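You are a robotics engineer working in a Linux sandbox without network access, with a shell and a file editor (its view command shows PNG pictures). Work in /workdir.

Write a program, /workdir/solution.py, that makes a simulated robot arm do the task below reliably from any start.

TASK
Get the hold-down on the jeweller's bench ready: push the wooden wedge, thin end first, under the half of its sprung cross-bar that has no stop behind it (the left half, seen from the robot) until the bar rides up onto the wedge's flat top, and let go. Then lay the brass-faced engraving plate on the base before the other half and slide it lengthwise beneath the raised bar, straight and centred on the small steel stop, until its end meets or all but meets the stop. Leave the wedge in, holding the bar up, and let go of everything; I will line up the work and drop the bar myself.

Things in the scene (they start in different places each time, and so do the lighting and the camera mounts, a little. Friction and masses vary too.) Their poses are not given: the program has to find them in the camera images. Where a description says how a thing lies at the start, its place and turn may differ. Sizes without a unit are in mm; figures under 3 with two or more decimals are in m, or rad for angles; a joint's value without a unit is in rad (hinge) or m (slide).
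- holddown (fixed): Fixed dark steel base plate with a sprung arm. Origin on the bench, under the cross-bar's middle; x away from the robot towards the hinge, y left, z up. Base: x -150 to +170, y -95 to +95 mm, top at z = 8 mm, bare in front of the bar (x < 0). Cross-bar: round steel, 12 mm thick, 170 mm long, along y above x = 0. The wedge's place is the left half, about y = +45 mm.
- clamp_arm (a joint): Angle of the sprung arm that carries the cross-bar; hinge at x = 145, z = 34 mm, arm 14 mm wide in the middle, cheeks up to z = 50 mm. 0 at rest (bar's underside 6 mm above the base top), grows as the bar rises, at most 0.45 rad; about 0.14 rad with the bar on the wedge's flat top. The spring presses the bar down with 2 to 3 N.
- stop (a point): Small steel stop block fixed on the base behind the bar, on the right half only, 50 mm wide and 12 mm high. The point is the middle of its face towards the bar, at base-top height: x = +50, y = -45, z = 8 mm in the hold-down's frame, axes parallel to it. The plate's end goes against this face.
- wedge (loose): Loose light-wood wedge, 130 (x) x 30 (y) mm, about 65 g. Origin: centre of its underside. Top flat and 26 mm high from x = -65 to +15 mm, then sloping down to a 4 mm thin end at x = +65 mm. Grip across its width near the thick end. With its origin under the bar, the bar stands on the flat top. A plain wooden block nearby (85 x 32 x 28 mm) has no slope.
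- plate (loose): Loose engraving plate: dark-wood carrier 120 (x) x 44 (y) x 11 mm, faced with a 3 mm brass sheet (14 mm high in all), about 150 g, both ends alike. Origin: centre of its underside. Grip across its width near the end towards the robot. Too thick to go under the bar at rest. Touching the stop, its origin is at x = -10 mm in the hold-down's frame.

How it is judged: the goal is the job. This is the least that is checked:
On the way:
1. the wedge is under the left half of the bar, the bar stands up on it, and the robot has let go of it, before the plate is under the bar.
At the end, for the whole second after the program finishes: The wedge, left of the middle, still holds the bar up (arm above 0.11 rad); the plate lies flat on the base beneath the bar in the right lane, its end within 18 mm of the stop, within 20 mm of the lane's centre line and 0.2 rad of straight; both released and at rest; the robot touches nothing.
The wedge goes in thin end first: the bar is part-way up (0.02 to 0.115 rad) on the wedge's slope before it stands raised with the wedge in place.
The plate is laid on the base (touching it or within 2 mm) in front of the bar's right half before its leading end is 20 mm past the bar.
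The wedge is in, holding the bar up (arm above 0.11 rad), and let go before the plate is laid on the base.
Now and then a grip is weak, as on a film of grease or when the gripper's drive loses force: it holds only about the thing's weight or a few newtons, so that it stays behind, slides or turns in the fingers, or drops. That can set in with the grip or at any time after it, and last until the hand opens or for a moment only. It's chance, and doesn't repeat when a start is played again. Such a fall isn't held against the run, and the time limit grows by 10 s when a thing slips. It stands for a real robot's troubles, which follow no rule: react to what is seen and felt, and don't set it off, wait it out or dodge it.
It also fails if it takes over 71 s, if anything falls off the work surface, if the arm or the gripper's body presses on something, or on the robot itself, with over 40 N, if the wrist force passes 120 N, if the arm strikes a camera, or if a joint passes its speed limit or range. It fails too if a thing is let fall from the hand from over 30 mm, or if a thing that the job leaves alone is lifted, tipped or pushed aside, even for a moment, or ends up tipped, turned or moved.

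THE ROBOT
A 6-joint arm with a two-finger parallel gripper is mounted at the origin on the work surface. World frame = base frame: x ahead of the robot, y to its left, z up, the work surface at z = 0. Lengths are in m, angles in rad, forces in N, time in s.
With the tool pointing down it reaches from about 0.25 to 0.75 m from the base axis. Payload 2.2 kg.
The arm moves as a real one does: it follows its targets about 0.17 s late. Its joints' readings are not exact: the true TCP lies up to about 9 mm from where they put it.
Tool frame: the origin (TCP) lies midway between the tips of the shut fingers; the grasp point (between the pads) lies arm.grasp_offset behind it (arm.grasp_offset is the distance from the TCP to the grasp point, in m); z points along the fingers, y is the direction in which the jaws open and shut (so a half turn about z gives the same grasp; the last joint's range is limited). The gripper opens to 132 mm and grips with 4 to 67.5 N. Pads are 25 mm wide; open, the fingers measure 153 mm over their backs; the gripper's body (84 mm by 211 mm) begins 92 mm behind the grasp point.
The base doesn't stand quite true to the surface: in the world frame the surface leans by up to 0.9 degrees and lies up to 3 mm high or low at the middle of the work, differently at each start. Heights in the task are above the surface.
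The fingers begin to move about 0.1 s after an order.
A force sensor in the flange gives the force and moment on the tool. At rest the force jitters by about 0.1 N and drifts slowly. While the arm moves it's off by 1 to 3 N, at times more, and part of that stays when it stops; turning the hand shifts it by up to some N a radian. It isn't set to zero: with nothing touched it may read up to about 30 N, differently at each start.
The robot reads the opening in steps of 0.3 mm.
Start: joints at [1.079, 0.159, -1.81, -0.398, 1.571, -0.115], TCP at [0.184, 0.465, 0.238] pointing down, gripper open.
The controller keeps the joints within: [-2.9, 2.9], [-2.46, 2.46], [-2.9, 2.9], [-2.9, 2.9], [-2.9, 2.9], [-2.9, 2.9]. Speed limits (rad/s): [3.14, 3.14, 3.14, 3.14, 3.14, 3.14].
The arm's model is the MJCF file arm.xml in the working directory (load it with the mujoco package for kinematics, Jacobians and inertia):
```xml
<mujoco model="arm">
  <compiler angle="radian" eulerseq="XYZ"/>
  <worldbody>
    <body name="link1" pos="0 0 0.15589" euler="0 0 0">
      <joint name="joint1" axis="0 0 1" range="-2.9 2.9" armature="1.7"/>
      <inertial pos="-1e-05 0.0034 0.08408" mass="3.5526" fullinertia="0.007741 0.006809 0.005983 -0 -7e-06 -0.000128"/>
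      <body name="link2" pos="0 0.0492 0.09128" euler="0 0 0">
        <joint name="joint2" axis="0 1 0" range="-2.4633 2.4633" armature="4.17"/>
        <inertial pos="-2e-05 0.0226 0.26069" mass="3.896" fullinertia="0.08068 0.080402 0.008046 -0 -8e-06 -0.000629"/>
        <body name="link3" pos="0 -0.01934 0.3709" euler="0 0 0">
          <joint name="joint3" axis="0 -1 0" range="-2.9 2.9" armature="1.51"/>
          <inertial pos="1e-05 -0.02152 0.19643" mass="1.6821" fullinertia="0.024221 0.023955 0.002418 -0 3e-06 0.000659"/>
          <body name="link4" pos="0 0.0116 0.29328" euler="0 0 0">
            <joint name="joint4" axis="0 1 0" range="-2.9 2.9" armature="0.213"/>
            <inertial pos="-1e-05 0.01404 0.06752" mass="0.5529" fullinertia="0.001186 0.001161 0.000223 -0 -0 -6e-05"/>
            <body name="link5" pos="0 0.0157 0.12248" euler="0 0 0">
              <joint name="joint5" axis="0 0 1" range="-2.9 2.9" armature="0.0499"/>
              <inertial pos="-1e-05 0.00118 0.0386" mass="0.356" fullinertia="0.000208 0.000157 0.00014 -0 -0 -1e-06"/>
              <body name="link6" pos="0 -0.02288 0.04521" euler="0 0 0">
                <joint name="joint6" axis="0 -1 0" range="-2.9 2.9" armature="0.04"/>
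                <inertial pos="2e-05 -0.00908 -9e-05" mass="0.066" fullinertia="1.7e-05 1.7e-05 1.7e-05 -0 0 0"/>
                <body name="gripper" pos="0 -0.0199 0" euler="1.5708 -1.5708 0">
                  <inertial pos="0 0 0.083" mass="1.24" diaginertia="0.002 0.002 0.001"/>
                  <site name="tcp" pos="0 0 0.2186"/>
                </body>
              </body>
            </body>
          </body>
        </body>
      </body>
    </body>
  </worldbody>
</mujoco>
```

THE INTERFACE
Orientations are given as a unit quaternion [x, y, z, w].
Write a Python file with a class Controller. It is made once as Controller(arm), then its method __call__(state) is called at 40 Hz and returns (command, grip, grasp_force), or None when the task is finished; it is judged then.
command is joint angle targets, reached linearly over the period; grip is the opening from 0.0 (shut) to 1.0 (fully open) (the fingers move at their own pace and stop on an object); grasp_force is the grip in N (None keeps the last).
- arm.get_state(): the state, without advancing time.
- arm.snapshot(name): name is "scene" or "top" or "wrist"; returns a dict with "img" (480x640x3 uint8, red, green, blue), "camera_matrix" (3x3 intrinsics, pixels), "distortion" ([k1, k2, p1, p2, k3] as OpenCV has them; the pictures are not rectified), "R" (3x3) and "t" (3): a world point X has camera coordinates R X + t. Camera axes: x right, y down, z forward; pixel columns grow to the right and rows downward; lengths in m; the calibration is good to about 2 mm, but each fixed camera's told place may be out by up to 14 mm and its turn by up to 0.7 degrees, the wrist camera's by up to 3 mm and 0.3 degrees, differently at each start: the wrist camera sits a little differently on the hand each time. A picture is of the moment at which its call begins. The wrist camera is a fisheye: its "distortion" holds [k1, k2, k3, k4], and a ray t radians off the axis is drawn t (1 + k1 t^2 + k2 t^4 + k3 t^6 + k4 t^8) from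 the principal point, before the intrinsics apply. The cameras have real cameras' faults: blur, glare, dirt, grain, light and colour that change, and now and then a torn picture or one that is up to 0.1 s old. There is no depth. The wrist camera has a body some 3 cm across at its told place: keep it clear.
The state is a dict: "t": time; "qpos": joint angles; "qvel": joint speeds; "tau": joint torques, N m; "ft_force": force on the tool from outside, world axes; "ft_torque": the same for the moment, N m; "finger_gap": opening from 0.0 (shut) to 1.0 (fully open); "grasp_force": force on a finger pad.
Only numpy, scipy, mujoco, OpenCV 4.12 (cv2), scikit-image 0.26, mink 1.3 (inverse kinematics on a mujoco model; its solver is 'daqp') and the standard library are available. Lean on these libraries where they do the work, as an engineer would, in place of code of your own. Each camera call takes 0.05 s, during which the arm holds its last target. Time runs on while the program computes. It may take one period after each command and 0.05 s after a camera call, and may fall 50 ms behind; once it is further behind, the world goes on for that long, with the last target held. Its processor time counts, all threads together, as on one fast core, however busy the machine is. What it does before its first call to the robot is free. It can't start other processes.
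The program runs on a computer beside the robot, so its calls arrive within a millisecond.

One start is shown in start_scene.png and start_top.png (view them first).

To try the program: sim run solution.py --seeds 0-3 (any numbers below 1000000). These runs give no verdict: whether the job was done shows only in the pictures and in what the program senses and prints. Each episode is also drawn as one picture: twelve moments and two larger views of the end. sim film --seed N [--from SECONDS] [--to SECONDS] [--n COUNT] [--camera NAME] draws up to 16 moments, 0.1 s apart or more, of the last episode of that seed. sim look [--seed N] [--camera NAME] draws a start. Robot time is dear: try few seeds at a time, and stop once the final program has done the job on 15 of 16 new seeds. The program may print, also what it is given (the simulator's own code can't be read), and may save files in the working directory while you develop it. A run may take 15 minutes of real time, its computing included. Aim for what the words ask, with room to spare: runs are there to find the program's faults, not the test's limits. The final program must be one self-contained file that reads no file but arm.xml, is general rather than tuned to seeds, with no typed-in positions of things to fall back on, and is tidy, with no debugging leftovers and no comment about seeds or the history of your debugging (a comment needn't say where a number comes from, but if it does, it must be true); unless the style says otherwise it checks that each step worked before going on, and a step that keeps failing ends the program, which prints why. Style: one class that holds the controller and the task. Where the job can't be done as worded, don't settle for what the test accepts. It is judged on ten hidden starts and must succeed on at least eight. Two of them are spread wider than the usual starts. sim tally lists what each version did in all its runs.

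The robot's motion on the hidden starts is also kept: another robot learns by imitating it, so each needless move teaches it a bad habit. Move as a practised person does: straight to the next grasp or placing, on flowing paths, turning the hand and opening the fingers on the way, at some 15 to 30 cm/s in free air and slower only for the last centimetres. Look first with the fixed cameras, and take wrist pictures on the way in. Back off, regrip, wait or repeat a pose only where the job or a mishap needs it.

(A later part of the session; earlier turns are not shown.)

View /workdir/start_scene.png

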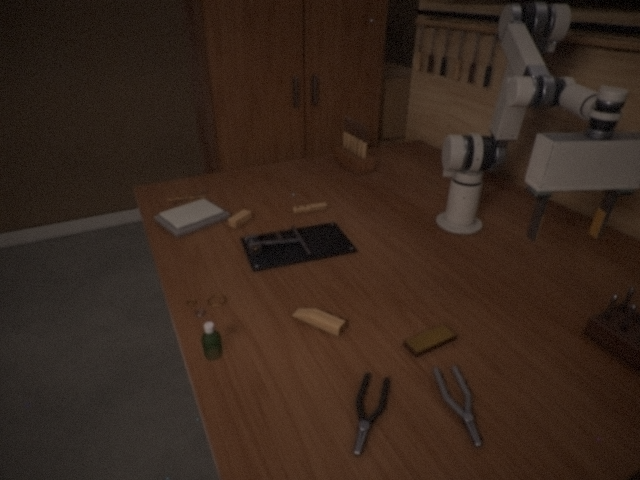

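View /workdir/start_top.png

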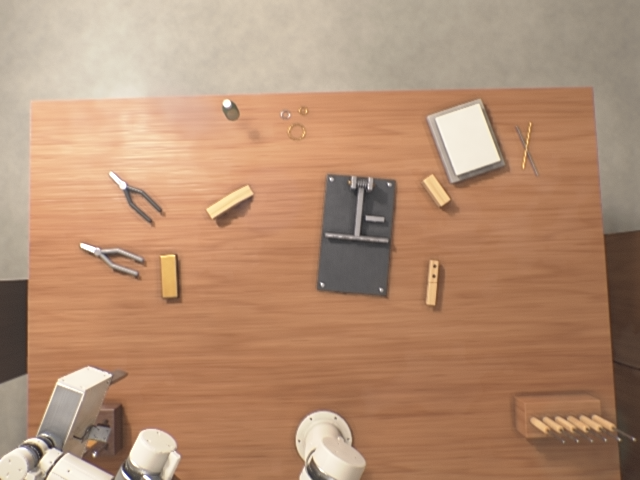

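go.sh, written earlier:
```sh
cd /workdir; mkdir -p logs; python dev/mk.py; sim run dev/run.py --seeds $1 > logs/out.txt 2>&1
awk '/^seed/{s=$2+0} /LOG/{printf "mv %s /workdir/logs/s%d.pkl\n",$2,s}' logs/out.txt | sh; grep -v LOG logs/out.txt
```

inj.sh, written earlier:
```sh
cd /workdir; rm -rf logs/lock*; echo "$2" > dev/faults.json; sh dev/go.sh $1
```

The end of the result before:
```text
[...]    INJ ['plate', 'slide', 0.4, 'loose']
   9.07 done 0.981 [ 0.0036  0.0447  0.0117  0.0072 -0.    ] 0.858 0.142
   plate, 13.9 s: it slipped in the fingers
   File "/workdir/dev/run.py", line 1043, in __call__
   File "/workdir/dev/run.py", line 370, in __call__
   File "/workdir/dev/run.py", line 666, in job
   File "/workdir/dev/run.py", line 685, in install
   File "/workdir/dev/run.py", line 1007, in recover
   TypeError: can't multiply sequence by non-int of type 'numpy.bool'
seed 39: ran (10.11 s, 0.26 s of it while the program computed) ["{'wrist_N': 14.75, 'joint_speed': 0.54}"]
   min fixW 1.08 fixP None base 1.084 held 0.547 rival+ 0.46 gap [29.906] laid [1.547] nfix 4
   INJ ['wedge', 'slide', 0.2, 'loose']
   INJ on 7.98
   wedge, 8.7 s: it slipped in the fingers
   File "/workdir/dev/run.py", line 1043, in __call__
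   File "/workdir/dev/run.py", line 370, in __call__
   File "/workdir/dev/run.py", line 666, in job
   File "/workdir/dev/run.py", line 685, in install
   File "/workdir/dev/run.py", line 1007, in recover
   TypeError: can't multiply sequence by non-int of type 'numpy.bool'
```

```bash
cd /workdir && cat logs/out.txt | tail -60; wc -l dev/src.py; cat dev/go.sh dev/inj.sh
```

```bash
cd /workdir && sed -n 1,520p dev/src.py
```

```bash
cd /workdir && sed -n '521,$p' dev/src.py
```

```text
        ~~~~^^^^^^^^^^^
      File "/workdir/dev/run.py", line 666, in job
        yield from self.install(thing)
      File "/workdir/dev/run.py", line 685, in install
        yield from self.recover(thing)
      File "/workdir/dev/run.py", line 1007, in recover
        views = [(0.0, 0.0, 0.85)] + [(0.0, 0.05, 0.85)] * self.in_lane(thing)
                                     ~~~~~~~~~~~~~~~~~~~~^~~~~~~~~~~~~~~~~~~~~
    TypeError: can't multiply sequence by non-int of type 'numpy.bool'
    
    LOG /workdir/logs/1799214984745813394.pkl
seed 39: ran (10.11 s, 0.26 s of it while the program computed)
  peaks (forces smoothed over 0.04 s; joint_speed as a share of its limit): {'wrist_N': 14.75, 'joint_speed': 0.54}
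  printed:
    INJ ['wedge', 'slide', 0.2, 'loose']
    0.37 survey wedge [0.7249 0.6388 0.6349 0.5713] [ 0.3596  0.374   0.     -2.9671 -0.    ]
    0.46 survey plate [0.545  0.4411 0.436  0.4047] [ 0.4484 -0.1669  0.      0.3171 -0.    ]
    2.23 fix wedge 1.122 [ 0.3665  0.3768  0.0061 -2.9902 -0.    ]
    2.51 fix wedge 1.182 [ 0.3659  0.3766  0.0076 -2.9925 -0.    ]
    2.51 turned 1.069
    2.78 fix wedge 1.142 [ 0.3656  0.3765  0.0065 -2.9925 -0.    ]
    3.23 fix wedge 1.08 [ 0.3652  0.3764  0.0077 -2.9908 -0.    ]
    3.86 closed 29.906 34.855 [ 0.042  -0.0001 -0.0089  0.0011  0.0007]
    3.86 carry [ 0. -0.] 0.026 0.12
    4.43 held 1.013 [ 0.0001 -0.001  -0.0004  0.0062 -0.    ] 1.013 [0.0001 0.     0.0001 0.     0.0017]
    4.93 held 1.029 [ 0.0007 -0.0006 -0.0022  0.0041  0.    ] 1.029 [-0.      0.     -0.      0.     -0.0028]
    5.43 held 1.124 [ 0.0004  0.0001  0.0004 -0.0038  0.    ] 1.125 [-0.0001  0.     -0.0002 -0.     -0.0017]
    5.93 held 1.04 [-0.0004 -0.0008  0.002   0.0079 -0.    ] 1.04 [ 0.0001 -0.      0.0002 -0.      0.0045]
    6.46 held 0.888 [ 0.0016  0.0009  0.0005 -0.0202 -0.    ] 0.891 [-0.0001  0.     -0.0002  0.     -0.0045]
    6.46 base 1.084 [ 0.5212  0.1135  0.0013 -0.0923 -0.    ]
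    6.71 held 0.94 [ 0.0015  0.0001  0.0011 -0.0007 -0.    ] 0.948 [-0.0007 -0.     -0.0014  0.     -0.0358]
    6.71 base 1.211 [ 0.5209  0.1154  0.0029 -0.0877 -0.    ]
    6.96 held 0.942 [-0.0002  0.0002  0.0011 -0.0014 -0.    ] 0.942 [-0.0004 -0.     -0.      0.     -0.0141]
    6.96 base 1.219 [ 0.5208  0.1157  0.0031 -0.0846 -0.    ]
    7.78 laid 1.547
    INJ on 7.98
    8.61 held 0.69 [-0.007  -0.0025  0.0041  0.0395 -0.    ] 0.876 [-0.0059  0.      0.0056 -0.      0.0706]
    8.66 held 0.547 [-0.0043 -0.0014  0.0003  0.0285 -0.    ] 1.01 [-0.0068  0.      0.0074  0.      0.1068]
    wedge, 8.7 s: it slipped in the fingers
    Traceback (most recent call last):
      File "/workdir/dev/run.py", line 1043, in __call__
        try: r=super().__call__(st)
               ~~~~~~~~~~~~~~~~^^^^
      File "/workdir/dev/run.py", line 370, in __call__
        next(self.task)
        ~~~~^^^^^^^^^^^
      File "/workdir/dev/run.py", line 666, in job
        yield from self.install(thing)
      File "/workdir/dev/run.py", line 685, in install
        yield from self.recover(thing)
      File "/workdir/dev/run.py", line 1007, in recover
        views = [(0.0, 0.0, 0.85)] + [(0.0, 0.05, 0.85)] * self.in_lane(thing)
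                                     ~~~~~~~~~~~~~~~~~~~~^~~~~~~~~~~~~~~~~~~~~
    TypeError: can't multiply sequence by non-int of type 'numpy.bool'
    
    LOG /workdir/logs/1799214975726599331.pkl
seed 37 drawn, picture: /workdir/pics/film_87_37.png
seed 38 drawn, picture: /workdir/pics/film_87_38.png
seed 39 drawn, picture: /workdir/pics/film_87_39.png
3 run
1023 dev/src.py
cd /workdir; mkdir -p logs; python dev/mk.py; sim run dev/run.py --seeds $1 > logs/out.txt 2>&1
awk '/^seed/{s=$2+0} /LOG/{printf "mv %s /workdir/logs/s%d.pkl\n",$2,s}' logs/out.txt | sh; cat logs/out.txt >> logs/all.txt; python dev/sum.py
cd /workdir; rm -rf logs/lock*; echo "$2" > dev/faults.json; sh dev/go.sh $1
```

```text
"""Prop the hold-down's bar up on the wedge, then slide the engraving plate in to the stop.

The fixed cameras find the things; the wrist camera refines each pose on the way in and watches
what is held; the force sensor finds the base and the stop. All poses come from one routine that
fits the edges of a solid model to a picture.
"""
import contextlib
import itertools
from types import SimpleNamespace

import cv2
import mink
import mujoco
import numpy as np
from scipy.spatial import KDTree
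from scipy.spatial.transform import Rotation

MM = 1e-3
PERIOD, PICTURE_TIME = 0.025, 0.05
LAG = 0.17                    # the arm follows its targets this late
FULL_OPENING = 132 * MM
WRIST_RANGE = 2.875           # usable part of the last joint's range
ARM_OFFSET = 57.2 * MM        # sideways offset of the tool from the arm's plane
INNER_REACH = 0.30            # paths keep this far from the robot's axis where they can
BASE_TOP = 8 * MM

SPEED, TURN_RATE, RAMP = 0.28, 1.7, 0.4
CREEP = 14 * MM               # speed while feeling for a contact
CARRY_GRIP = 35.0
SLIDE_GRIP = 15.0             # light, so that the thing settles flat and yields before it can jam
TOUCH, BUMP = 3.5, 15.0       # forces that mean an expected and an unexpected contact
GOOD_FIT, FAIR_FIT = 0.5, 0.35
LOST = 6.5 * MM               # the fingers close by more than this beyond a thing's width: it is gone
CLEARANCE = 22 * MM           # the fingers open this much wider than the thing
CLOSE_CALL = 0.07             # fits whose scores differ by less than this are both possible
ATTEMPTS = 5

X, Y, Z, YAW, PITCH = range(5)
TOOL_DOWN = np.diag([1.0, -1.0, -1.0, 1.0])   # hand frame (z up, x towards the camera) to tool frame


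# Geometry

def frame(x=0.0, y=0.0, z=0.0, yaw=0.0, pitch=0.0):
    pose = np.eye(4)
    pose[:3, :3] = Rotation.from_euler("ZY", [yaw, pitch]).as_matrix()
    pose[:3, 3] = x, y, z
    return pose


def coordinates(pose):
    return np.array([*pose[:3, 3], np.arctan2(pose[1, 0], pose[0, 0]), -np.arcsin(pose[2, 0])])


def relative(parent, pose):
    return coordinates(np.linalg.inv(parent) @ pose)


def apply(pose, points):
    return points @ pose[:3, :3].T + pose[:3, 3]


def lattice(xs, ys, z):
    return np.stack(np.meshgrid(xs, ys, [z], indexing="ij"), -1)[:, :, 0]


def spine(thing, count=27):
    """Points along the middle of a thing's underside."""
    return lattice(np.linspace(-0.5, 0.5, count) * thing.length, [0], 0)


def neutral_yaw(place):
    """The hand's heading at this place when the last joint is at zero."""
    return np.arctan2(place[Y], place[X]) - np.arcsin(ARM_OFFSET / np.hypot(place[X], place[Y]))


def hand_target(pose):
    """Coordinates of a hand pose, its heading brought within the last joint's range."""
    target = coordinates(pose)
    neutral = neutral_yaw(target)
    turn = (target[YAW] - neutral + np.pi) % (2 * np.pi) - np.pi
    target[YAW] = neutral + np.clip(turn, -WRIST_RANGE, WRIST_RANGE)
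    return target


def progress(t, duration):
    """Share of a move done at time t: steady speed between two cosine ramps."""
    ramp = min(RAMP, duration / 2)

    def travelled(u):
        u = max(u, 0.0)
        return u - ramp / 2 if u > ramp else (u - ramp / np.pi * np.sin(np.pi * u / ramp)) / 2

    return (travelled(t) - travelled(t - duration + ramp)) / (duration - ramp)


# Solid models. A tint says how a part's colour differs from what surrounds it, in a view's three
# channels; steel_tint does so where the hold-down's base lies behind it.

def prism(profile, y0, y1, tint=(0, 0, 0), steel_tint=None, crease=0.0, weight=1.0, end_weight=1.0, piece=25):
    """A convex x-z profile drawn out along y (mm), its edges cut into pieces of four points.

    In a fit, edges along y count end_weight times as much, and those between two faces in sight crease times.
    """
    near, far = (np.insert(np.array(profile, float), 1, y, axis=1) * MM for y in (y0, y1))
    centre = (near + far).mean(0) / 2
    normals = np.cross(np.roll(near, -1, 0) - near, [0, 1, 0])
    normals *= np.sign(((near - centre) * normals).sum(1))[:, None]
    pieces = []
    for i in range(len(near)):
        for a, b, faces in ((near[i - 1], near[i], (normals[i - 1], (0, -1, 0))),
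                            (far[i - 1], far[i], (normals[i - 1], (0, 1, 0))),
                            (near[i], far[i], (normals[i - 1], normals[i]))):
            count = max(1, round(np.linalg.norm(b - a) / (piece * MM)))
            points = a + (b - a) * (np.arange(4 * count)[:, None] + 0.5) / (4 * count)
            pieces += [(four, faces) for four in points.reshape(count, 4, 3)]
    points, faces = map(np.array, zip(*pieces))
    weight = weight * np.where(points[:, 0, Y] == points[:, 1, Y], 1, end_weight)
    return SimpleNamespace(points=points, faces=faces, centre=centre, corners=np.vstack([near, far]),
                           tints=np.array([tint, steel_tint or tint]), crease=crease, weight=weight)


def box(x0, x1, y0, y1, z0, z1, **looks):
    return prism([(x0, z0), (x1, z0), (x1, z1), (x0, z1)], y0, y1, **looks)


def cross_bar(height):
    turn = np.arange(8) * np.pi / 4
    return prism(np.c_[6 * np.cos(turn), height + 6 * np.sin(turn)], -85, 85, tint=(1, 0, 0), weight=0.6)


BASE = box(-150, 170, -95, 95, 0, 8, tint=(-0.3, 1, -0.3), piece=35)
STOP = box(50, 62, -70, -20, 8, 20, tint=(1, 0, 0), weight=0.6)
BAR_DOWN, BAR_UP = cross_bar(20), cross_bar(40)
FINGER = box(-13, 13, -5.5, 5.5, 0, 105, piece=105)

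WEDGE_PROFILE = [(-65, 0), (65, 0), (65, 4), (15, 26), (-65, 26)]
WEDGE_NEAR = prism(WEDGE_PROFILE, -15, 15, tint=(0.6, 0.6, 0), steel_tint=(0.4, -0.3, 0.5), crease=0.3, end_weight=2.2)
WEDGE_FAR = prism(WEDGE_PROFILE, -15, 15, tint=(0.15, 1, 0), crease=0.3, end_weight=2.2)
CARRIER = box(-60, 60, -22, 22, 0, 11, tint=(-1, 0, 0), weight=0.5, end_weight=2)
BRASS = box(-56, 56, -20, 20, 11, 14, tint=(0.2, 0.7, 0.7), end_weight=2)

# shape, far_shape: what the wrist camera and the fixed cameras fit (close up, the dark carrier is
# easily mistaken for a shadow). hue: the mix of channels in which the thing stands out from the bench.
# grip: the fingertips' place on it. lane, laid_x, home_x: where it is laid and where it ends, in the
# hold-down's frame. bar: the bar as it stands when the thing is laid.
WEDGE = SimpleNamespace(
    name="wedge", length=130 * MM, width=30 * MM, height=26 * MM, ends=(0, np.pi),
    body=WEDGE_NEAR, shape=[WEDGE_NEAR], far_shape=[WEDGE_FAR], hue=np.float32([0, 1, 0]),
    grip=frame(-42 * MM, 0, 10 * MM), lane=45 * MM, laid_x=-80 * MM, home_x=1 * MM, bar=BAR_DOWN)
PLATE = SimpleNamespace(
    name="plate", length=120 * MM, width=44 * MM, height=14 * MM, ends=(0,),
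    body=CARRIER, shape=[BRASS], far_shape=[CARRIER, BRASS], hue=np.float32([0, 0.5, 1]),
    grip=frame(-36 * MM, 0, 2.7 * MM), lane=-45 * MM, laid_x=-78 * MM, home_x=-10 * MM, bar=BAR_UP)


# Pictures

def unveiled(image):
    """The colour channels less the broad white veil that glare and smears lay over them."""
    darkest = cv2.resize(image, None, fx=1 / 8, fy=1 / 8, interpolation=cv2.INTER_AREA).min(2)
    floor = cv2.GaussianBlur(cv2.morphologyEx(darkest, cv2.MORPH_OPEN, np.ones((11, 11))), (0, 0), 2.5)
    veil = cv2.resize(np.maximum(floor - 38, 0), image.shape[1::-1])
    return [np.maximum(channel - veil, 8) + 6 for channel in cv2.split(image)]


def make_view(shots, fisheye=False):
    """The mean of some shots from one camera, with masks of what is hidden and of the steel base.

    Its channels are brightness, green against red and green against blue, in terms that the
    exposure hardly changes.
    """
    shot = shots[0]
    pose = np.eye(4)
    pose[:3, :3], pose[:3, 3] = shot["R"], shot["t"]
    image = sum(s["img"].astype(np.float32) for s in shots) / len(shots)
    r, g, b = (unveiled(image) if fisheye else cv2.split(image + 6))
    image = cv2.merge([4 * np.log(r + g + b), 30 * (g - r) / (g + r), 10 * (g - b) / (g + b)])
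    blank = np.zeros(r.shape, np.uint8)
    return SimpleNamespace(image=image, pose=pose, matrix=np.asarray(shot["camera_matrix"]).tolist(),
                           distortion=np.asarray(shot["distortion"]).tolist(), fisheye=fisheye,
                           layers={}, hidden=blank, steel=blank)


def colours(view, blur):
    if blur not in view.layers:
        view.layers[blur] = cv2.GaussianBlur(view.image, (0, 0), blur)
    return view.layers[blur]


def pixels(view, points):
    """Where points in camera coordinates are drawn."""
    depth = np.maximum(points[..., 2], MM)
    x, y = points[..., 0] / depth, points[..., 1] / depth
    r2, k = x * x + y * y, view.distortion
    if view.fisheye:
        r = np.sqrt(r2) + 1e-9
        t = np.arctan(r)
        t2 = t * t
        gain = t * (1 + t2 * (k[0] + t2 * (k[1] + t2 * (k[2] + t2 * k[3])))) / r
        x, y = x * gain, y * gain
    else:
        gain = 1 + r2 * (k[0] + r2 * (k[1] + r2 * k[4]))
        x, y = (x * gain + 2 * k[2] * x * y + k[3] * (r2 + 2 * x * x),
                y * gain + 2 * k[3] * x * y + k[2] * (r2 + 2 * y * y))
    (fx, _, cx), (_, fy, cy), _ = view.matrix
    return np.stack([fx * x + cx, fy * y + cy], -1)


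def sample(layer, places):
    return cv2.remap(layer, places.astype(np.float32), None, cv2.INTER_LINEAR, borderMode=cv2.BORDER_REPLICATE)


def silhouette(view, part, pose, margin=0):
    points = np.vstack([part.corners, part.points.reshape(-1, 3)])
    hull = cv2.convexHull(pixels(view, apply(view.pose @ pose, points)).astype(np.int32))
    mask = cv2.fillConvexPoly(np.zeros_like(view.hidden), hull, 1)
    return cv2.polylines(mask, [hull], True, 1, 2 * margin + 1)


def behind(view, part, pose):
    """The same view with everything behind the part hidden."""
    return SimpleNamespace(**{**vars(view), "hidden": view.hidden | silhouette(view, part, pose, 6)})


def outline(view, shape, pose):
    """The edge pieces in sight: their points, inward directions in the picture, weights and tints."""
    to_camera = view.pose @ pose
    eye = np.linalg.inv(to_camera)[:3, 3]
    found = []
    for part in shape:
        facing = ((eye - part.points[:, :1]) * part.faces).sum(2) > 0
        rim = facing[:, 0] ^ facing[:, 1]
        uv = pixels(view, apply(to_camera, part.points))
        along = uv[:, -1] - uv[:, 0]
        length = np.linalg.norm(along, axis=1) + 1e-6
        inward = along[:, ::-1] * [1, -1] / length[:, None]
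        to_centre = pixels(view, apply(to_camera, part.centre)) - uv.mean(1)
        inward *= np.sign((to_centre * inward).sum(1))[:, None]
        weight = np.where(rim, 1, facing[:, 0] * part.crease) * part.weight * length
        inside = np.clip(uv, 4, np.array(view.hidden.shape[::-1]) - 5)
        columns, rows = inside.astype(int).transpose(2, 0, 1)
        seen = (weight > 0) & (inside == uv).all((1, 2)) & ~view.hidden[rows, columns][:, 1:3].any(1)
        tint = rim[:, None] * part.tints[view.steel[rows[:, 1], columns[:, 1]]]
        found.append((part.points[seen], inward[seen], weight[seen], tint[seen]))
    return [np.concatenate(column).astype(np.float32) for column in zip(*found)]


def match(view, edges, poses, blur):
    """For each pose, how well the edges lie on colour steps of the right kind (0 to about 1.3)."""
    points, inward, weight, tint = edges
    if len(weight) < 4:
        return np.zeros(len(poses))
    to_camera = (view.pose @ poses).astype(np.float32)
    uv = pixels(view, points.reshape(-1, 3) @ to_camera[:, :3, :3].transpose(0, 2, 1) + to_camera[:, None, :3, 3])
    across, layer = np.repeat(inward, 4, 0) * (0.5 + blur), colours(view, blur)
    contrast = sample(layer, uv + across) - sample(layer, uv - across)
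    contrast = sum(contrast[:, i::4] for i in range(4)) / 4
    strength = np.sqrt(np.einsum("nmc,nmc->nm", contrast, contrast))
    likeness = np.einsum("nmc,mc->nm", contrast, tint)
    return (np.arctan(strength) + np.arctan(likeness)) @ weight / (2 * weight.sum())


def fit(view, shape, pose, freedoms):
    """Best pose and its score, by a grid search followed by ever finer local steps.

    Each freedom is a step (shift and rotation vector in the thing's frame) and the number of such
    steps that the grid spans either way.
    """
    axes, counts = np.array([axis for axis, _ in freedoms], float), [count for _, count in freedoms]
    for stage, blur in enumerate((2.5, 2.5, 1, 1, 1, 1, 1, 1) if view.fisheye else (1.5, 1, 1, 0.7, 0.7)):
        if stage < 3:
            edges = outline(view, shape, pose)
        steps = np.array(list(itertools.product(*(range(-n, n + 1) for n in counts))))
        twists = steps[np.argsort(abs(steps).sum(1), kind="stable")] @ axes
        moves = np.tile(np.eye(4), (len(twists), 1, 1))
        moves[:, :3, :3], moves[:, :3, 3] = Rotation.from_rotvec(twists[:, 3:]).as_matrix(), twists[:, :3]
        poses = pose @ moves
        scores = match(view, edges, poses, blur)
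        pose = poses[scores.argmax()]
        axes, counts = axes * 0.6, [1] * len(counts)
    return pose, scores.max()


def fit_lying(view, shape, pose, reach, turn, lever=0.05):
    """Fit a thing that lies on a surface. Only the wrist camera is near enough to judge its distance."""
    step = 4 * MM if reach > 10 * MM else 3 * MM
    freedoms = [((step, 0, 0, 0, 0, 0), round(reach / step)), ((0, step, 0, 0, 0, 0), round(reach / step))]
    if turn:
        freedoms.append(((0, 0, 0, 0, 0, step / lever), round(turn * lever / step)))
    if view.fisheye:
        eye = np.linalg.inv(view.pose @ pose)[:3, 3]
        freedoms.append(((*(3 * step * eye / np.linalg.norm(eye)), 0, 0, 0), 0))
    return fit(view, shape, pose, freedoms)


def plan_view(view, grid):
    return sample(colours(view, 1), pixels(view, apply(view.pose, grid)))


def in_sight(view, points):
    places = pixels(view, apply(view.pose, points)).astype(np.float32)
    return cv2.remap(view.hidden, places, None, cv2.INTER_NEAREST, borderValue=1) == 0


def standing_out(layer):
    """How far each cell of a plan view exceeds its surroundings, levelled off at about 1.5."""
    level = np.median(layer)
    around = cv2.medianBlur(np.clip(12 * (layer - level) + 128, 0, 255).astype(np.uint8), 41)
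    return np.arctan((layer - level - (around - 128.0) / 12) / 1.5)


def rectangles(layer, grid, length, width, yaws, count):
    """Poses of the rectangles of this size that stand out most in a plan view."""
    cell, rim = grid[1, 0, 0] - grid[0, 0, 0], 12 * MM
    half = int(np.hypot(length / 2 + rim, width / 2 + rim) / cell) + 1
    x, y = np.mgrid[-half:half + 1, -half:half + 1] * cell
    responses = []
    for yaw in yaws:
        c, s = np.cos(yaw), np.sin(yaw)
        depth = np.minimum(length / 2 - abs(c * x + s * y), width / 2 - abs(c * y - s * x))
        inner, outer = (depth > 0) & (depth < 2 * rim), (depth < 0) & (depth > -rim)
        responses.append(cv2.filter2D(layer, -1, inner / inner.sum() - outer / outer.sum()))
    responses = np.array(responses)
    best, poses = responses.max(0), []
    for _ in range(count):
        i, j = np.unravel_index(best.argmax(), best.shape)
        poses.append(frame(*grid[i, j, :2], 0, yaws[responses[:, i, j].argmax()]))
        cv2.circle(best, (int(j), int(i)), int(0.05 / cell), float(best.min()), -1)
    return poses


def candidates(thing, layer, grid, count):
    rough = rectangles(layer, grid, thing.length, thing.width, np.arange(18) * np.pi / 18, count)
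    return [pose @ frame(yaw=end) for pose in rough for end in thing.ends]


class Controller:
    """The job is a generator that yields once per control period.

    A step that goes wrong raises InterruptedError and the thing is found and taken again;
    RuntimeError ends the program.
    """

    def __init__(self, arm):
        cv2.setNumThreads(1)
        self.arm = arm
        model = mujoco.MjModel.from_xml_path("arm.xml")
        self.measured, self.commanded = mink.Configuration(model), mink.Configuration(model)
        self.ik_task = mink.FrameTask("tcp", "site", position_cost=1.0, orientation_cost=0.3)
        self.ik_limits = [mink.ConfigurationLimit(model)]
        columns, rows = np.meshgrid(np.arange(640), np.arange(480))
        self.gripper_body = (rows > 368 - 45 * (columns / 320 - 1) ** 2).astype(np.uint8)
        self.opening, self.squeeze = FULL_OPENING, CARRY_GRIP
        self.now = 0.0                          # the motion's own clock; it stands still while the program lags
        self.anchor, self.moves = None, []      # the hand's path is the anchor plus overlapping moves
        self.holddown, self.poses, self.clutter = None, {}, {}
        self.guesses = {}                       # other places to try, until the wrist camera has seen the thing
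        self.holding, self.held = None, None    # the thing in the hand and its pose there
        self.held_fixes = []                    # what the pictures since the grasp have said of that pose
        self.pictures = 0                       # wrist pictures taken in this period
        self.laid = False                       # whether it rests in its lane
        self.bias, self.smooth_force = None, np.zeros(3)
        self.task = self.job()

    def __call__(self, state):
        self.now, self.pictures = self.now + PERIOD, 0
        self.sense(state)
        try:
            next(self.task)
        except StopIteration:
            return None
        except RuntimeError as reason:
            print(f"Stopped: {reason}.")
            return None
        return self.joint_targets(), self.opening / FULL_OPENING, self.squeeze

    def sense(self, state):
        self.measured.update(np.array(state["qpos"]))
        self.hand = self.measured.get_transform_frame_to_world("tcp", "site").as_matrix() @ TOOL_DOWN
        self.gap, self.pad_force = state["finger_gap"] * FULL_OPENING, state["grasp_force"]
        reading = np.array(state["ft_force"])
        if self.anchor is None:
            self.anchor, self.bias = coordinates(self.hand), reading
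            self.commanded.update(np.array(state["qpos"]))
        self.force = reading - self.bias
        self.smooth_force = 0.85 * self.smooth_force + 0.15 * self.force

    def tare(self):
        self.bias, self.force = self.bias + self.smooth_force, self.force - self.smooth_force
        self.smooth_force = np.zeros(3)

    def note(self, *a):
        pass

    # Moving

    def reference(self, t):
        place = self.anchor.copy()
        for step, bow, start, duration in self.moves:
            share = progress(t - start, duration)
            place += step * share + bow * 4 * share * (1 - share)
        return place

    def goal(self):
        return self.anchor + sum(step for step, *_ in self.moves)

    def arrival(self):
        return max([start + duration for *_, start, duration in self.moves], default=-np.inf) + LAG

    def move(self, target, axes, duration, delay=0.0, bow=0.0):
        """Blend in a move that takes these axes to the target. Returns the time at which it ends."""
        step = np.zeros(5)
        step[axes] = (target - self.goal())[axes]
        self.moves.append((step, bow, self.now + delay, duration))
        return self.now + delay + duration

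    def move_z(self, height, duration):
        return self.move(np.full(5, height), [Z], duration)

    def halt(self, axes=()):
        """Drop all moves; on the given axes go back to where the hand is now, to unload a contact."""
        self.anchor, self.moves = self.reference(self.now), []
        self.anchor[list(axes)] = coordinates(self.hand)[list(axes)]

    def travel_time(self, target, bow=0.0):
        step = target - self.goal()
        distance = np.hypot(np.linalg.norm(step[:3]), 2.3 * np.linalg.norm(bow))
        twist = step[YAW] - neutral_yaw(target) + neutral_yaw(self.goal())
        return RAMP + max(distance / SPEED, max(abs(step[YAW]), abs(twist)) / TURN_RATE, 0.1)

    def joint_targets(self):
        target = self.reference(self.now + PERIOD)
        neutral = neutral_yaw(target)
        target[YAW] = np.clip(target[YAW], neutral - WRIST_RANGE, neutral + WRIST_RANGE)
        self.ik_task.set_target(mink.SE3.from_matrix(frame(*target) @ TOOL_DOWN))
        for _ in range(2):
            speed = mink.solve_ik(self.commanded, [self.ik_task], PERIOD, "daqp", damping=1e-5, limits=self.ik_limits)
            self.commanded.integrate_inplace(speed, PERIOD)
        return self.commanded.q

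    def tick(self, limit=BUMP, mind_grip=True):
        """Let one period pass, minding the grip and the force on the hand."""
        yield
        if self.holding and self.gap < self.holding.width - LOST:
            raise InterruptedError("it fell from the fingers")
        if self.holding and mind_grip and self.pad_force < 0.4 * SLIDE_GRIP:
            raise InterruptedError("the grip has gone slack")
        if np.linalg.norm(self.force) > limit:
            self.halt([X, Y, Z])
            raise InterruptedError("the hand bumped into something")

    def fly(self, t):
        """Move through free air until time t, where a slow change of the force reading is only drift."""
        while self.now < t:
            self.bias = self.bias + 0.04 * self.force
            yield from self.tick()

    def wait(self, t):
        while self.now < t:
            yield

    def unload(self):
        """Back away from whatever the hand is pressing on."""
        deadline = self.now + 0.6
        while np.linalg.norm(self.force) > 2 * TOUCH and self.now < deadline:
            away = self.force / np.linalg.norm(self.force)
            away[Z] = max(away[Z], 0.3)
            self.anchor[:3] += away * 20 * MM * PERIOD
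            yield

    def bows(self, target):
        """Gently curved ways to the target, straightest first, that keep clear of the robot itself."""
        start = self.goal()
        step = target - start
        sideways = np.array([-step[Y], step[X], 0, 0, 0])
        share = np.linspace(0, 1, 25)[:, None]
        ways = []
        for bend in (0, 0.08, -0.08, 0.16, -0.16, 0.24, -0.24):
            path = start + step * share + bend * sideways * 4 * share * (1 - share)
            radius = np.hypot(path[:, X], path[:, Y])
            if radius.min() > min(INNER_REACH, radius[0], radius[-1]) - 10 * MM:
                ways.append((bend * sideways, path))
        return ways or [(0 * sideways, start + step * share)]

    def fixtures(self, thing):
        """Points on the tops of the hold-down's parts and of the wedge once in, heights from the bench."""
        parts = [lattice([0], np.linspace(-0.085, 0.085, 18), thing.bar.corners[:, Z].max()),
                 lattice(np.linspace(0, 0.12, 13), [0], 48 * MM),
                 lattice([0.056], np.linspace(-0.07, -0.02, 6), 20 * MM),
                 lattice([0.13, 0.145, 0.16], [-0.025, 0, 0.025], 55 * MM)]
        if thing is PLATE:
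            parts.append(lattice(np.linspace(-0.065, 0.065, 14), WEDGE.lane + np.array([-0.01, 0.01]), 34 * MM))
        level = self.holddown.copy()
        level[Z, 3] = 0
        return np.vstack([apply(level, part.reshape(-1, 3)) for part in parts])

    def obstacles(self, thing):
        loose = [self.clutter["others"]] + [self.clutter[PLATE.name]] * (thing is WEDGE)
        return np.vstack([self.fixtures(thing), *loose])

    def crossed(self, thing, path):
        """For each hand pose of a path, the height of what the held thing is above."""
        along = spine(thing, 9)[..., X] + self.held[X, 3]
        places = path[:, None, :2] + along * np.c_[np.cos(path[:, YAW]), np.sin(path[:, YAW])][:, None]
        obstacles = self.obstacles(thing)
        heights = np.zeros(len(path))
        for height in np.unique(obstacles[:, Z]):
            distance, _ = KDTree(obstacles[obstacles[:, Z] == height, :2]).query(places)
            heights[distance.min(1) < thing.width / 2 + 8 * MM] = height
        return heights

    # Seeing

    def survey(self):
        """Find the hold-down, the wedge and the plate with the fixed cameras. Returns what is missing."""
        top, scene = (make_view([self.arm.snapshot(name) for _ in range(2)]) for name in ("top", "scene"))
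        grid = lattice(np.arange(0.12, 0.88, 4 * MM), np.arange(-0.62, 0.62, 4 * MM), 15 * MM)
        plan = plan_view(top, grid)
        bright, green, _ = cv2.split(plan)
```

```text
        rough, = rectangles(green - bright, grid, 0.32, 0.19, np.arange(-0.9, 0.91, 0.06), 1)
        self.holddown, score = fit_lying(top, [BASE], rough @ frame(-10 * MM), 12 * MM, 0.06, lever=0.15)
        if score < GOOD_FIT:
            return "hold-down"
        # The base is large and plain to see, so it serves to bring the two cameras into line.
        scene.pose = scene.pose @ fit_lying(scene, [BASE], self.holddown, 60 * MM, 0)[0] @ np.linalg.inv(self.holddown)
        off_base = ~self.over_base(grid, 8 * MM)
        points = grid[::2, ::2] + [0, 0, 13 * MM]
        solid = cv2.erode((standing_out(green) * off_base > 0.6).astype(np.uint8), np.ones((3, 3)))[::2, ::2] > 0
        for thing in (WEDGE, PLATE):
            found = []
            for rough in candidates(thing, standing_out(plan @ thing.hue) * off_base, grid, 8):
                pose, from_above = fit_lying(top, thing.far_shape, rough, 12 * MM, 0.12)
                found.append(((from_above + fit_lying(scene, thing.far_shape, pose, 9 * MM, 0)[1]) / 2, pose))
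            found.sort(key=lambda entry: -entry[0])
            self.note("survey", thing.name, np.array([s for s, _ in found[:4]]), coordinates(found[0][1]))
            if found[0][0] < FAIR_FIT:
                return thing.name
            best, *self.guesses[thing.name] = [pose for score, pose in found if score > found[0][0] - CLOSE_CALL]
            local = abs(apply(np.linalg.inv(best), grid))
            own = (local[..., X] < thing.length / 2 + 8 * MM) & (local[..., Y] < thing.width / 2 + 8 * MM)
            self.poses[thing.name], self.clutter[thing.name] = best, points[own[::2, ::2]]
            off_base, solid = off_base & ~own, solid & ~own[::2, ::2]
        self.clutter["others"] = points[solid]
        return None

    def over_base(self, points, margin=0.0):
        local = apply(np.linalg.inv(self.holddown), points)[..., :2]
        return ((local > BASE.corners.min(0)[:2] - margin) & (local < BASE.corners.max(0)[:2] + margin)).all(-1)

    def wrist_view(self):
        self.sense(self.arm.get_state())
        view = make_view([self.arm.snapshot("wrist")], fisheye=True)
        view.hidden, view.steel = self.gripper_body, silhouette(view, BASE, self.holddown)
        for side in (-1, 1):
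            view = behind(view, FINGER, self.hand @ frame(y=side * (self.gap / 2 + 5.5 * MM)))
        self.now += PICTURE_TIME * (self.pictures == 0)
        self.pictures += 1
        return view

    def under_bar(self, view, thing, pose):
        """The view of a thing, less the strip that the bar hides once the thing reaches it."""
        x, y, z, *_ = relative(self.holddown, pose)
        if -thing.length / 2 < x < 0.07 and abs(y) < 0.09 and z < 24 * MM:
            return behind(view, BAR_UP, self.holddown)
        return view

    def see_holddown(self, view, thing, pose, bar, reach, turn=0.0):
        """Refine the hold-down's pose from a wrist view in which the thing lies before it."""
        shape = [BASE, STOP, bar]
        found, score = fit_lying(behind(view, thing.body, pose), shape, self.holddown, reach, turn, lever=0.12)
        self.note("base", score, coordinates(found), view, shape, found)
        if score > FAIR_FIT:
            self.holddown = found
        return score > FAIR_FIT

    def see_held(self, view):
        """Update the held thing's pose in the hand. False if it has slid or turned nose down."""
        thing = self.holding
        expected = self.hand @ self.held
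        view = self.under_bar(view, thing, expected)
        pads = np.linalg.inv(self.held)[:3, 3] + [0, 0, 6 * MM]
        shape = [SimpleNamespace(**{**vars(part), "points": part.points - pads, "centre": part.centre - pads})
                 for part in thing.shape]
        slide, sway, sink = np.eye(6)[:3] * 3 * MM
        nod, twist = np.eye(6)[4] * 0.06, np.eye(6)[5] * 0.025
        steady, score = fit(view, shape, expected @ frame(*pads), [(slide, 1), (sway, 1), (twist, 3), (sink, 0)])
        moved, rival = fit(view, shape, steady @ frame(pitch=0.3), [(slide, 14), (nod, 6), (sink, 0)])
        shift = relative(steady, moved)
        self.note("held", score, relative(expected @ frame(*pads), steady), rival, shift, view, shape, steady)
        if rival > score + 0.1 and (abs(shift[X]) > 4 * MM or shift[PITCH] > 0.15):
            return False
        if score > GOOD_FIT:
            self.held_fixes.append(relative(self.hand, steady @ frame(*-pads)))
            x, y, _, yaw, _ = np.median(self.held_fixes[-3:], axis=0)
            self.held = frame(x, y, self.held[Z, 3], yaw)
        return score > FAIR_FIT and self.held[X, 3] > 28 * MM

    def resting(self, thing, pose):
        """The pose that a thing takes at this place: level, or with one end up on the base's edge."""
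        x, y, _, yaw, _ = coordinates(pose)
        points = spine(thing)[:, 0]
        raised = self.over_base(apply(frame(x, y, 0, yaw), points))
        if raised[len(raised) // 2] or not raised.any():
            return frame(x, y, self.holddown[Z, 3] + BASE_TOP * raised.any(), yaw)
        edge = min(points[raised, X], key=abs)
        slope = BASE_TOP / (abs(edge) + thing.length / 2)
        return frame(x, y, self.holddown[Z, 3] + slope * thing.length / 2, yaw, -np.sign(edge) * slope)

    def grounded(self, thing, pose):
        """A fitted pose, given the lean that its place implies.

        Against the dark base the wedge looks too large, hence too high: there the base's height is used.
        """
        place = coordinates(self.resting(thing, pose))
        if thing is PLATE or not self.over_base(pose[:3, 3]):
            place[Z] = pose[Z, 3]
        return frame(*place)

    def search(self, thing, close_up):
        """Look for a thing that has left the fingers, near where it was last known to be: pose and score.

        Close up, the fingers go by this one picture, so the end that they grip has to be in it.
        """
        last = self.poses[thing.name]
        view = self.wrist_view()
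        span = np.arange(-0.17, 0.17, 3 * MM)
        grid = lattice(last[X, 3] + span, last[Y, 3] + span, self.holddown[Z, 3] + thing.height)
        plan, on_base, visible = plan_view(view, grid), self.over_base(grid), in_sight(view, grid)
        layer = np.zeros(visible.shape)
        for ground, hue in ((visible & ~on_base, thing.hue), (visible & on_base, (0.3, 0, 0.5))):
            if ground.any():
                layer[ground] = np.clip(plan[ground] @ hue - np.median(plan[ground] @ hue), 0, 2)
        # It can be neither among the other loose things nor across the hold-down's parts, save under the bar.
        obstacles = self.obstacles(thing)
        taken = KDTree(obstacles[obstacles[:, Z] != thing.bar.corners[:, Z].max(), :2])
        layer[taken.query(grid[..., :2])[0] < 10 * MM] = 0
        found = [(None, 0.0)]
        for pose in [last] + rectangles(layer, grid, thing.length, thing.width, np.arange(18) * np.pi / 18, 4):
            if pose[:3, 0] @ last[:3, 0] < 0:       # a low fall does not turn it end for end
                pose = pose @ frame(yaw=np.pi)
            for reach, turn in ((20 * MM, 0.2), (6 * MM, 0.05)):
                pose = self.resting(thing, pose)
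                pose, score = fit_lying(self.under_bar(view, thing, pose), thing.shape, pose, reach, turn)
            middle = apply(pose @ frame(z=thing.height), spine(thing))
            seen = in_sight(view, middle)
            plausible = (abs(pose[Z, 3] - self.resting(thing, pose)[Z, 3]) < 20 * MM
                         and seen.mean() > 0.55 and (seen[0].all() or not close_up)
                         and (taken.query(middle[..., :2])[0] < 8 * MM).mean() < 0.08)
            self.note("search", score, plausible, coordinates(pose), view, thing.shape, pose)
            if plausible:
                found.append((self.grounded(thing, pose), score))
        return max(found, key=lambda entry: entry[1])

    # The job

    def job(self):
        for _ in range(ATTEMPTS):
            missing = self.survey()
            yield
            if not missing:
                break
        else:
            raise RuntimeError(f"the {missing} is not in sight")
        for thing in (WEDGE, PLATE):
            yield from self.install(thing)
        yield from self.wait(self.arrival())

    def install(self, thing):
        for _ in range(ATTEMPTS):
            try:
                yield from self.pick(thing)
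                self.laid = self.in_lane(thing)
                if not self.laid:
                    yield from self.carry(thing)
                    yield from self.lay(thing)
                    self.laid = True
                yield from self.slide(thing)
                yield from self.let_go(thing)
                yield from self.inspect(thing)
                return
            except InterruptedError as mishap:
                reason = str(mishap)
                print(f"{thing.name}, {self.arm.get_state()['t']:.1f} s: {reason}")
            yield from self.recover(thing)
        raise RuntimeError(f"the {thing.name} is still not in place after {ATTEMPTS} tries ({reason})")

    def in_lane(self, thing):
        x, y, _, yaw, _ = relative(self.holddown, self.poses[thing.name])
        leeway = 2 if x + thing.length / 2 > -8 * MM else 1
        return -90 * MM < x < 50 * MM and abs(y - thing.lane) < leeway * 15 * MM and abs(yaw) < leeway * 0.2

    def lane_target(self, thing, x, height=0.0):
        return hand_target(self.holddown @ frame(x, thing.lane, BASE_TOP + height) @ np.linalg.inv(self.held))

    def fingertips(self, thing, pose):
        """Points on the open fingers' tips when they stand astride the grip."""
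        across = (thing.width + CLEARANCE) / 2 + np.array([0, 11 * MM])
        return apply(pose @ thing.grip, lattice([-0.013, 0, 0.013], [*across, *-across], 0))

    def grip_target(self, thing, pose):
        target = hand_target(pose @ thing.grip)
        if self.over_base(self.fingertips(thing, pose), MM).any() and not self.over_base(pose[:3, 3]):
            target[Z] = max(target[Z], self.holddown[Z, 3] + BASE_TOP + 1.5 * MM)
        return target

    def choose_end(self, thing):
        """The thing's pose, the plate's turned so that it is gripped at its nearer end if the fingers fit there."""
        pose = self.poses[thing.name]
        ends = [pose] if thing is WEDGE else [pose, pose @ frame(yaw=np.pi)]
        fixtures = KDTree(self.fixtures(thing)[:, :2])
        for pose in sorted(ends, key=lambda end: abs(relative(self.holddown, end)[YAW])):
            if fixtures.query(self.fingertips(thing, pose)[..., :2])[0].min() > 9 * MM:
                return pose
        raise RuntimeError(f"the {thing.name} lies where the fingers can't get at it")

    def pick(self, thing):
        pose = self.poses[thing.name] = self.choose_end(thing)
        x, y, z, yaw, _ = relative(self.hand, pose @ thing.grip)
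        if abs(x) < 70 * MM and abs(y) < 6 * MM and abs(yaw) < 0.15 and z > -45 * MM:
            # The fingers are still astride it.
            self.move(self.grip_target(thing, pose), [X, Y, Z, YAW, PITCH], 0.3 + 12 * np.hypot(x, z))
        else:
            pose = yield from self.home_in(thing, pose)
        while self.now < self.arrival() - 0.1:
            yield
            if self.force[Z] > 2 * TOUCH:
                self.note("tips touched", (self.hand[Z, 3] - pose[Z, 3]) / MM)
                self.halt([Z])
                if self.hand[Z, 3] > pose[Z, 3] + thing.height - 3 * MM:
                    raise InterruptedError("a finger came down on something")
                yield from self.clear_surface()
        pose = yield from self.swing(thing, pose)
        yield from self.close(thing, pose)

    def clear_surface(self):
        """Lift the fingertips just off what they touch. The joints stick, so go by the measured height."""
        touching, deadline = self.hand[Z, 3], self.now + 1.0
        while (self.force[Z] > TOUCH or self.hand[Z, 3] < touching + 0.7 * MM) and self.now < deadline:
            self.anchor[Z] += 10 * MM * PERIOD
            yield
        self.halt([Z])
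        self.anchor[Z] += MM

    def approach(self, thing, pose):
        """Travel to above the grip, setting the fingers on the way, until the thing is well in view."""
        target = hand_target(pose @ thing.grip)
        target[Z] = pose[Z, 3] + 0.085
        if self.goal()[Z] < target[Z] - 0.03:
            yield from self.fly(self.move_z(target[Z], 0.6) - 0.2)
        bow, _ = self.bows(target)[0]
        duration = self.travel_time(target, bow)
        end = self.move(target, [X, Y, YAW, PITCH], duration, bow=bow)
        self.move(target, [Z], duration)
        yield from self.fly(self.now + 0.25)
        self.opening = thing.width + CLEARANCE + 0.03 * abs(relative(frame(*target), pose)[YAW])
        yield from self.fly(end - 0.2)

    def home_in(self, thing, rough):
        """Come down on the thing, steering by wrist pictures; go all the way only once two of them agree."""
        yield from self.approach(thing, rough)
        pose, fixes, landing, untouched = rough, [], None, thing.name in self.guesses
        for look in range(14):
            view = self.under_bar(self.wrist_view(), thing, pose)
            found, score = fit_lying(view, thing.shape, pose, 6 * MM if landing else 32 * MM, 0.08)
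            self.note("fix", thing.name, score, coordinates(found), view, thing.shape, found)
            if thing is WEDGE and untouched and len(fixes) == 1:
                turned, rival = fit_lying(view, thing.shape, found @ frame(yaw=np.pi), 6 * MM, 0.05)
                self.note("turned", rival)
                if rival > max(score + CLOSE_CALL, GOOD_FIT):
                    pose, fixes = turned, []
                    yield from self.approach(thing, pose)
                    continue
            if score > GOOD_FIT and abs(found[Z, 3] - rough[Z, 3]) < 26 * MM:
                if thing is WEDGE and untouched:
                    self.shift_scene(found[:3, 3] - pose[:3, 3])
                pose = self.poses[thing.name] = found if untouched else self.grounded(thing, found)
                fixes.append(pose[:3, 3].copy())
                change = abs(fixes[-1] - fixes[-2]) if len(fixes) > 1 else np.full(3, np.inf)
                target = self.grip_target(thing, pose)
                self.move(target, [X, Y, YAW, PITCH], 0.45 if len(fixes) == 1 else 0.3)
                if landing and self.now > landing - 0.1 and change[Z] < 3 * MM:
                    self.move(target, [Z], 0.2 + 15 * abs(target[Z] - self.goal()[Z]))
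                    self.guesses.pop(thing.name, None)
                    return pose
                # A late picture taken on the way down puts the thing too low, so trust the higher of two.
                bench = max(fix[Z] for fix in fixes[-2:])
                if not landing and change[:2].max() < 5 * MM:
                    self.tare()
                    landing = self.now + 0.65
                if landing:
                    self.move_z(max(target[Z], bench + 6 * MM), max(landing - self.now, 0.25))
                else:
                    self.move_z(bench + thing.height + 25 * MM, 0.6)
            elif not landing and look in (3, 8):
                # Glare or dirt may hide it: try from another side.
                aside = frame(-0.03, 0.04 if look == 3 else -0.04, 0.1)
                self.move(coordinates(pose @ thing.grip @ aside), [X, Y, Z], 0.6)
            # The last picture, which settles the height, is taken as the hand slows down.
            yield from self.fly(landing if landing and 0.1 < landing - self.now < 0.5 else self.now + 0.2)
        if untouched and not fixes:
            rest = [guess for guess in self.guesses[thing.name] if np.linalg.norm((guess - rough)[:2, 3]) > 0.05]
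            self.poses[thing.name], *self.guesses[thing.name] = rest + [rough]
        raise InterruptedError("the wrist camera can't make it out")

    def shift_scene(self, shift):
        """The fixed cameras' error, once known at the wedge, is much the same for everything else."""
        for pose in (self.holddown, self.poses[PLATE.name], *self.guesses[WEDGE.name], *self.guesses[PLATE.name]):
            pose[:3, 3] += shift
        for points in self.clutter.values():
            points[:, :2] += shift[:2]

    def swing(self, thing, pose):
        """Where the last joint can't turn the hand square to the thing, push the thing square to the hand.

        One finger sweeps the gripped end sideways, so that it turns about its far end.
        """
        skew = relative(pose, self.hand)[YAW]
        if abs(skew) < 0.04:
            return pose
        far_end = frame(thing.length / 2)
        for _ in range(2):
            swung = pose @ far_end @ frame(yaw=skew) @ np.linalg.inv(far_end)
            target = hand_target(swung @ thing.grip)
            skew = relative(pose, frame(*target))[YAW]
        start, wide = self.now, self.opening
        end = self.move(target, [X, Y, YAW], 0.55)
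        while self.now < end + LAG - 0.1:
            self.opening = wide + (thing.width + 3 * MM - wide) * progress(self.now - start - 0.1, 0.55)
            yield from self.tick()
        self.poses[thing.name] = swung
        return swung

    def close(self, thing, pose):
        self.opening, self.squeeze = 0.0, CARRY_GRIP
        deadline, before = self.now + 1.0, np.inf
        while not (self.pad_force > CARRY_GRIP / 2 and before - self.gap < 0.2 * MM
                   and abs(self.gap - thing.width) < LOST):
            if self.now > deadline or self.gap < thing.width - LOST:
                raise InterruptedError("the fingers did not take hold of it")
            before = self.gap
            yield
        x, _, z, _, _ = relative(self.hand, pose)
        self.note("closed", self.gap / MM, self.pad_force, relative(self.hand, pose))
        self.holding, self.held = thing, frame(x, 0, z)
        self.held_fixes = [coordinates(self.held)]

    def watch_held(self, view):
        if not (self.see_held(view) or self.see_held(self.wrist_view())):
            raise InterruptedError("it slipped in the fingers")

    def carry(self, thing):
        """Lift and carry it to its lane, low, and rather round other things than over them."""
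        target = self.lane_target(thing, thing.laid_x)
        ways = [(bow, self.crossed(thing, path)) for bow, path in self.bows(target)]
        bow, heights = min(ways, key=lambda way: (way[1] > 0).mean() + 4 * np.linalg.norm(way[0]))
        bench = max(self.poses[thing.name][Z, 3], self.holddown[Z, 3])
        self.note("carry", bow[:2], heights.max(), (heights > 0).mean())
        self.move_z(bench + max(heights.max() + 16 * MM, 44 * MM) - self.held[Z, 3], 0.6)
        end = self.move(target, [X, Y, YAW, PITCH], self.travel_time(target, bow), 0.35, bow)
        yield from self.fly(self.now + 0.5)
        while self.now < end - 0.4:
            self.watch_held(self.wrist_view())
            yield from self.fly(min(self.now + 0.45, end - 0.2))
        yield from self.fly(end - 0.2)

    def lay(self, thing):
        """Sight the hold-down on the way down and set the thing on the base before the bar."""
        fixes, landing = [], None
        for _ in range(8):
            view = self.wrist_view()
            self.watch_held(view)
            reach = 20 * MM if len(fixes) < 2 else 6 * MM
            if self.see_holddown(view, thing, self.hand @ self.held, thing.bar, reach, 0.02):
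                fixes.append(coordinates(self.holddown))
                self.holddown = frame(*fixes[-1][:2], *np.median(fixes[-3:], axis=0)[2:])
                target = self.lane_target(thing, thing.laid_x, 6 * MM)
                self.move(target, [X, Y, YAW], 0.35)
                landing = landing or self.now + 0.75
                self.move(target, [Z], max(landing - self.now, 0.25))
                if len(fixes) > 2 and np.linalg.norm((fixes[-1] - fixes[-2])[:2]) < 3 * MM:
                    break
            yield from self.fly(self.now + 0.2)
        else:
            raise InterruptedError("the hold-down could not be made out")
        self.tare()
        yield from self.touch_down(self.lane_target(thing, thing.laid_x)[Z])
        self.note("laid", (self.hand[Z, 3] - self.lane_target(thing, thing.laid_x)[Z]) / MM)

    def touch_down(self, expected):
        """Finish the descent at a creep, the grip eased, and stop where the thing first bears on the base."""
        while self.force[Z] < TOUCH or self.hand[Z, 3] > expected + 10 * MM:
            if self.hand[Z, 3] < expected + 8 * MM:
                self.squeeze = SLIDE_GRIP
            if self.now > self.arrival() - LAG - 0.15:
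                self.anchor[Z] -= CREEP * PERIOD
            if self.hand[Z, 3] < expected - 4 * MM:
                yield from self.wait(self.move_z(expected + MM, 0.25) + LAG)
                raise InterruptedError("nothing was felt beneath it")
            yield from self.tick(2 * BUMP)
        self.halt([Z])
        self.anchor[Z] += 0.4 * MM
        for _ in range(4):
            yield from self.skim()
        if self.force[Z] > BUMP:
            yield from self.clear_surface()

    def slide(self, thing):
        """Push it home along its lane, bearing only lightly on the base."""
        self.squeeze = SLIDE_GRIP
        short = 4 * MM if thing is PLATE else 0
        target = self.lane_target(thing, thing.home_x - short)
        duration = RAMP + np.linalg.norm((target - self.goal())[:2]) / 0.08 + 0.1
        end = self.move(target, [X, Y, YAW], duration)
        for moment in (end - duration / 2, end - 0.1):
            while self.now < moment:
                yield from self.skim()
            view = self.wrist_view()
            self.watch_held(view)
            if thing is PLATE and self.now > end - 0.1:
                self.see_holddown(view, thing, self.hand @ self.held, BAR_UP, 3 * MM)
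            self.move(self.lane_target(thing, thing.home_x - short), [X, Y, YAW], 0.3)
        if thing is PLATE:
            yield from self.meet_stop()
        while self.now < self.arrival() - 0.1:
            yield from self.skim()

    def meet_stop(self):
        """Creep on until the stop is felt, or the plate should be well past it."""
        ahead = self.holddown[:3, 0]
        drag = self.smooth_force @ ahead
        while (self.force @ ahead > drag - TOUCH
               and relative(self.holddown, self.hand @ self.held)[X] < PLATE.home_x + 5 * MM):
            self.anchor[:3] += ahead * CREEP * PERIOD
            yield from self.skim()
        self.note("stop", relative(self.holddown, self.hand @ self.held), self.force)
        self.halt([X, Y])

    def skim(self):
        """One period of following the base: rise when it presses back, else sink slowly."""
        self.anchor[Z] += np.clip(0.4 * MM * (self.force[Z] - 1.5), -1 * MM, 6 * MM) * PERIOD
        yield from self.tick(2 * BUMP)

    def let_go(self, thing):
        if self.holding:
            self.poses[thing.name] = frame(*coordinates(self.hand @ self.held)[:4])
        self.holding, self.opening = None, thing.width + CLEARANCE
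        deadline = self.now + 0.5
        while self.gap < thing.width + 4 * MM and self.now < deadline:
            yield

    def inspect(self, thing):
        """On the way up, see that the thing stayed where it belongs and that the bar is raised."""
        self.move_z(self.holddown[Z, 3] + 0.09, 0.65)
        yield from self.wait(self.now + 0.15)
        for _ in range(3):
            view = self.wrist_view()
            pose = self.poses[thing.name]
            self.see_holddown(view, thing, pose, BAR_UP, 3 * MM)
            view_of_thing = self.under_bar(view, thing, pose)
            pose, score = max((fit_lying(view_of_thing, thing.shape, pose @ frame(-short), 12 * MM, 0)
                               for short in (0, 0.03, 0.06)), key=lambda entry: entry[1])
            pose, score = fit_lying(view_of_thing, thing.shape, pose, 3 * MM, 0.06)
            x, y, _, yaw, _ = relative(self.holddown, pose)
            up, down = (match(view, outline(view, [bar], self.holddown), self.holddown[None], 1)[0]
                        for bar in (BAR_UP, BAR_DOWN))
            self.note("done", score, relative(self.holddown, pose), up, down, view, thing.shape, pose)
            placed = abs(x - thing.home_x) < 7 * MM and abs(y - thing.lane) < 7 * MM and abs(yaw) < 0.08
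            if score > GOOD_FIT and placed and up > down - 0.1:
                print(f"{thing.name} in place: off by {(x - thing.home_x) / MM:.1f} mm along its lane, "
                      f"{(y - thing.lane) / MM:.1f} mm across and {yaw:.3f} rad")
                yield from self.wait(self.arrival() - LAG - 0.3)
                return
            yield from self.wait(self.now + 0.2)
        raise InterruptedError("it is not in its place under the raised bar")

    def set_down(self, thing):
        """Put the held thing down at the first place on its way where it can lie flat."""
        while self.now < self.arrival():
            place = self.reference(self.now)
            on_base = self.over_base(apply(frame(*place) @ self.held, thing.body.corners))
            if not self.crossed(thing, place[None]).any() and on_base.all() == on_base.any():
                break
            yield from self.tick(2 * BUMP, mind_grip=False)
        self.halt()
        pose, start = frame(*self.goal()) @ self.held, self.poses[thing.name]
        near_start = np.linalg.norm((pose - start)[:2, 3]) < 0.1 and not self.over_base(pose[:3, 3])
        height = (start if near_start else self.resting(thing, pose))[Z, 3] - self.held[Z, 3] + 3 * MM
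        self.squeeze = SLIDE_GRIP
        if self.goal()[Z] > height:
            self.move_z(height, 0.3 + 12 * (self.goal()[Z] - height))
        while self.now < self.arrival() - 0.1:
            yield from self.tick(2 * BUMP, mind_grip=False)

    def recover(self, thing):
        """Put down what is still in the fingers and find the thing again."""
        if self.holding and not self.laid:
            yield from self.unload()
            with contextlib.suppress(InterruptedError):
                yield from self.set_down(thing)
        self.halt()
        yield from self.unload()
        yield from self.let_go(thing)
        if thing.name in self.guesses:      # nothing has moved it
            return
        # Look from just above it first; then from further back along the lane, and from higher up.
        views = [(0.0, 0.0, 0.85)] + [(0.0, 0.05, 0.85)] * self.in_lane(thing)
        for height, back, enough in views + [(0.09, 0.0, 0.7), (0.13, 0.0, 0.6), (0.17, 0.0, GOOD_FIT)]:
            above = coordinates(self.poses[thing.name] @ thing.grip @ frame(-back))
            if height:
                self.move_z(self.holddown[Z, 3] + BASE_TOP + height, 0.6)
                self.move(above, [X, Y], 0.5, 0.35)
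            elif back:
                self.move(above, [X, Y], 0.6)
            else:
                self.move_z(self.goal()[Z] + 8 * MM, 0.25)
            yield from self.wait(self.arrival())
            self.tare()
            pose, score = self.search(thing, close_up=not height)
            if score > enough:
                self.poses[thing.name] = pose
                return
        raise RuntimeError(f"the {thing.name} is not lying the right way up where it slipped")
```

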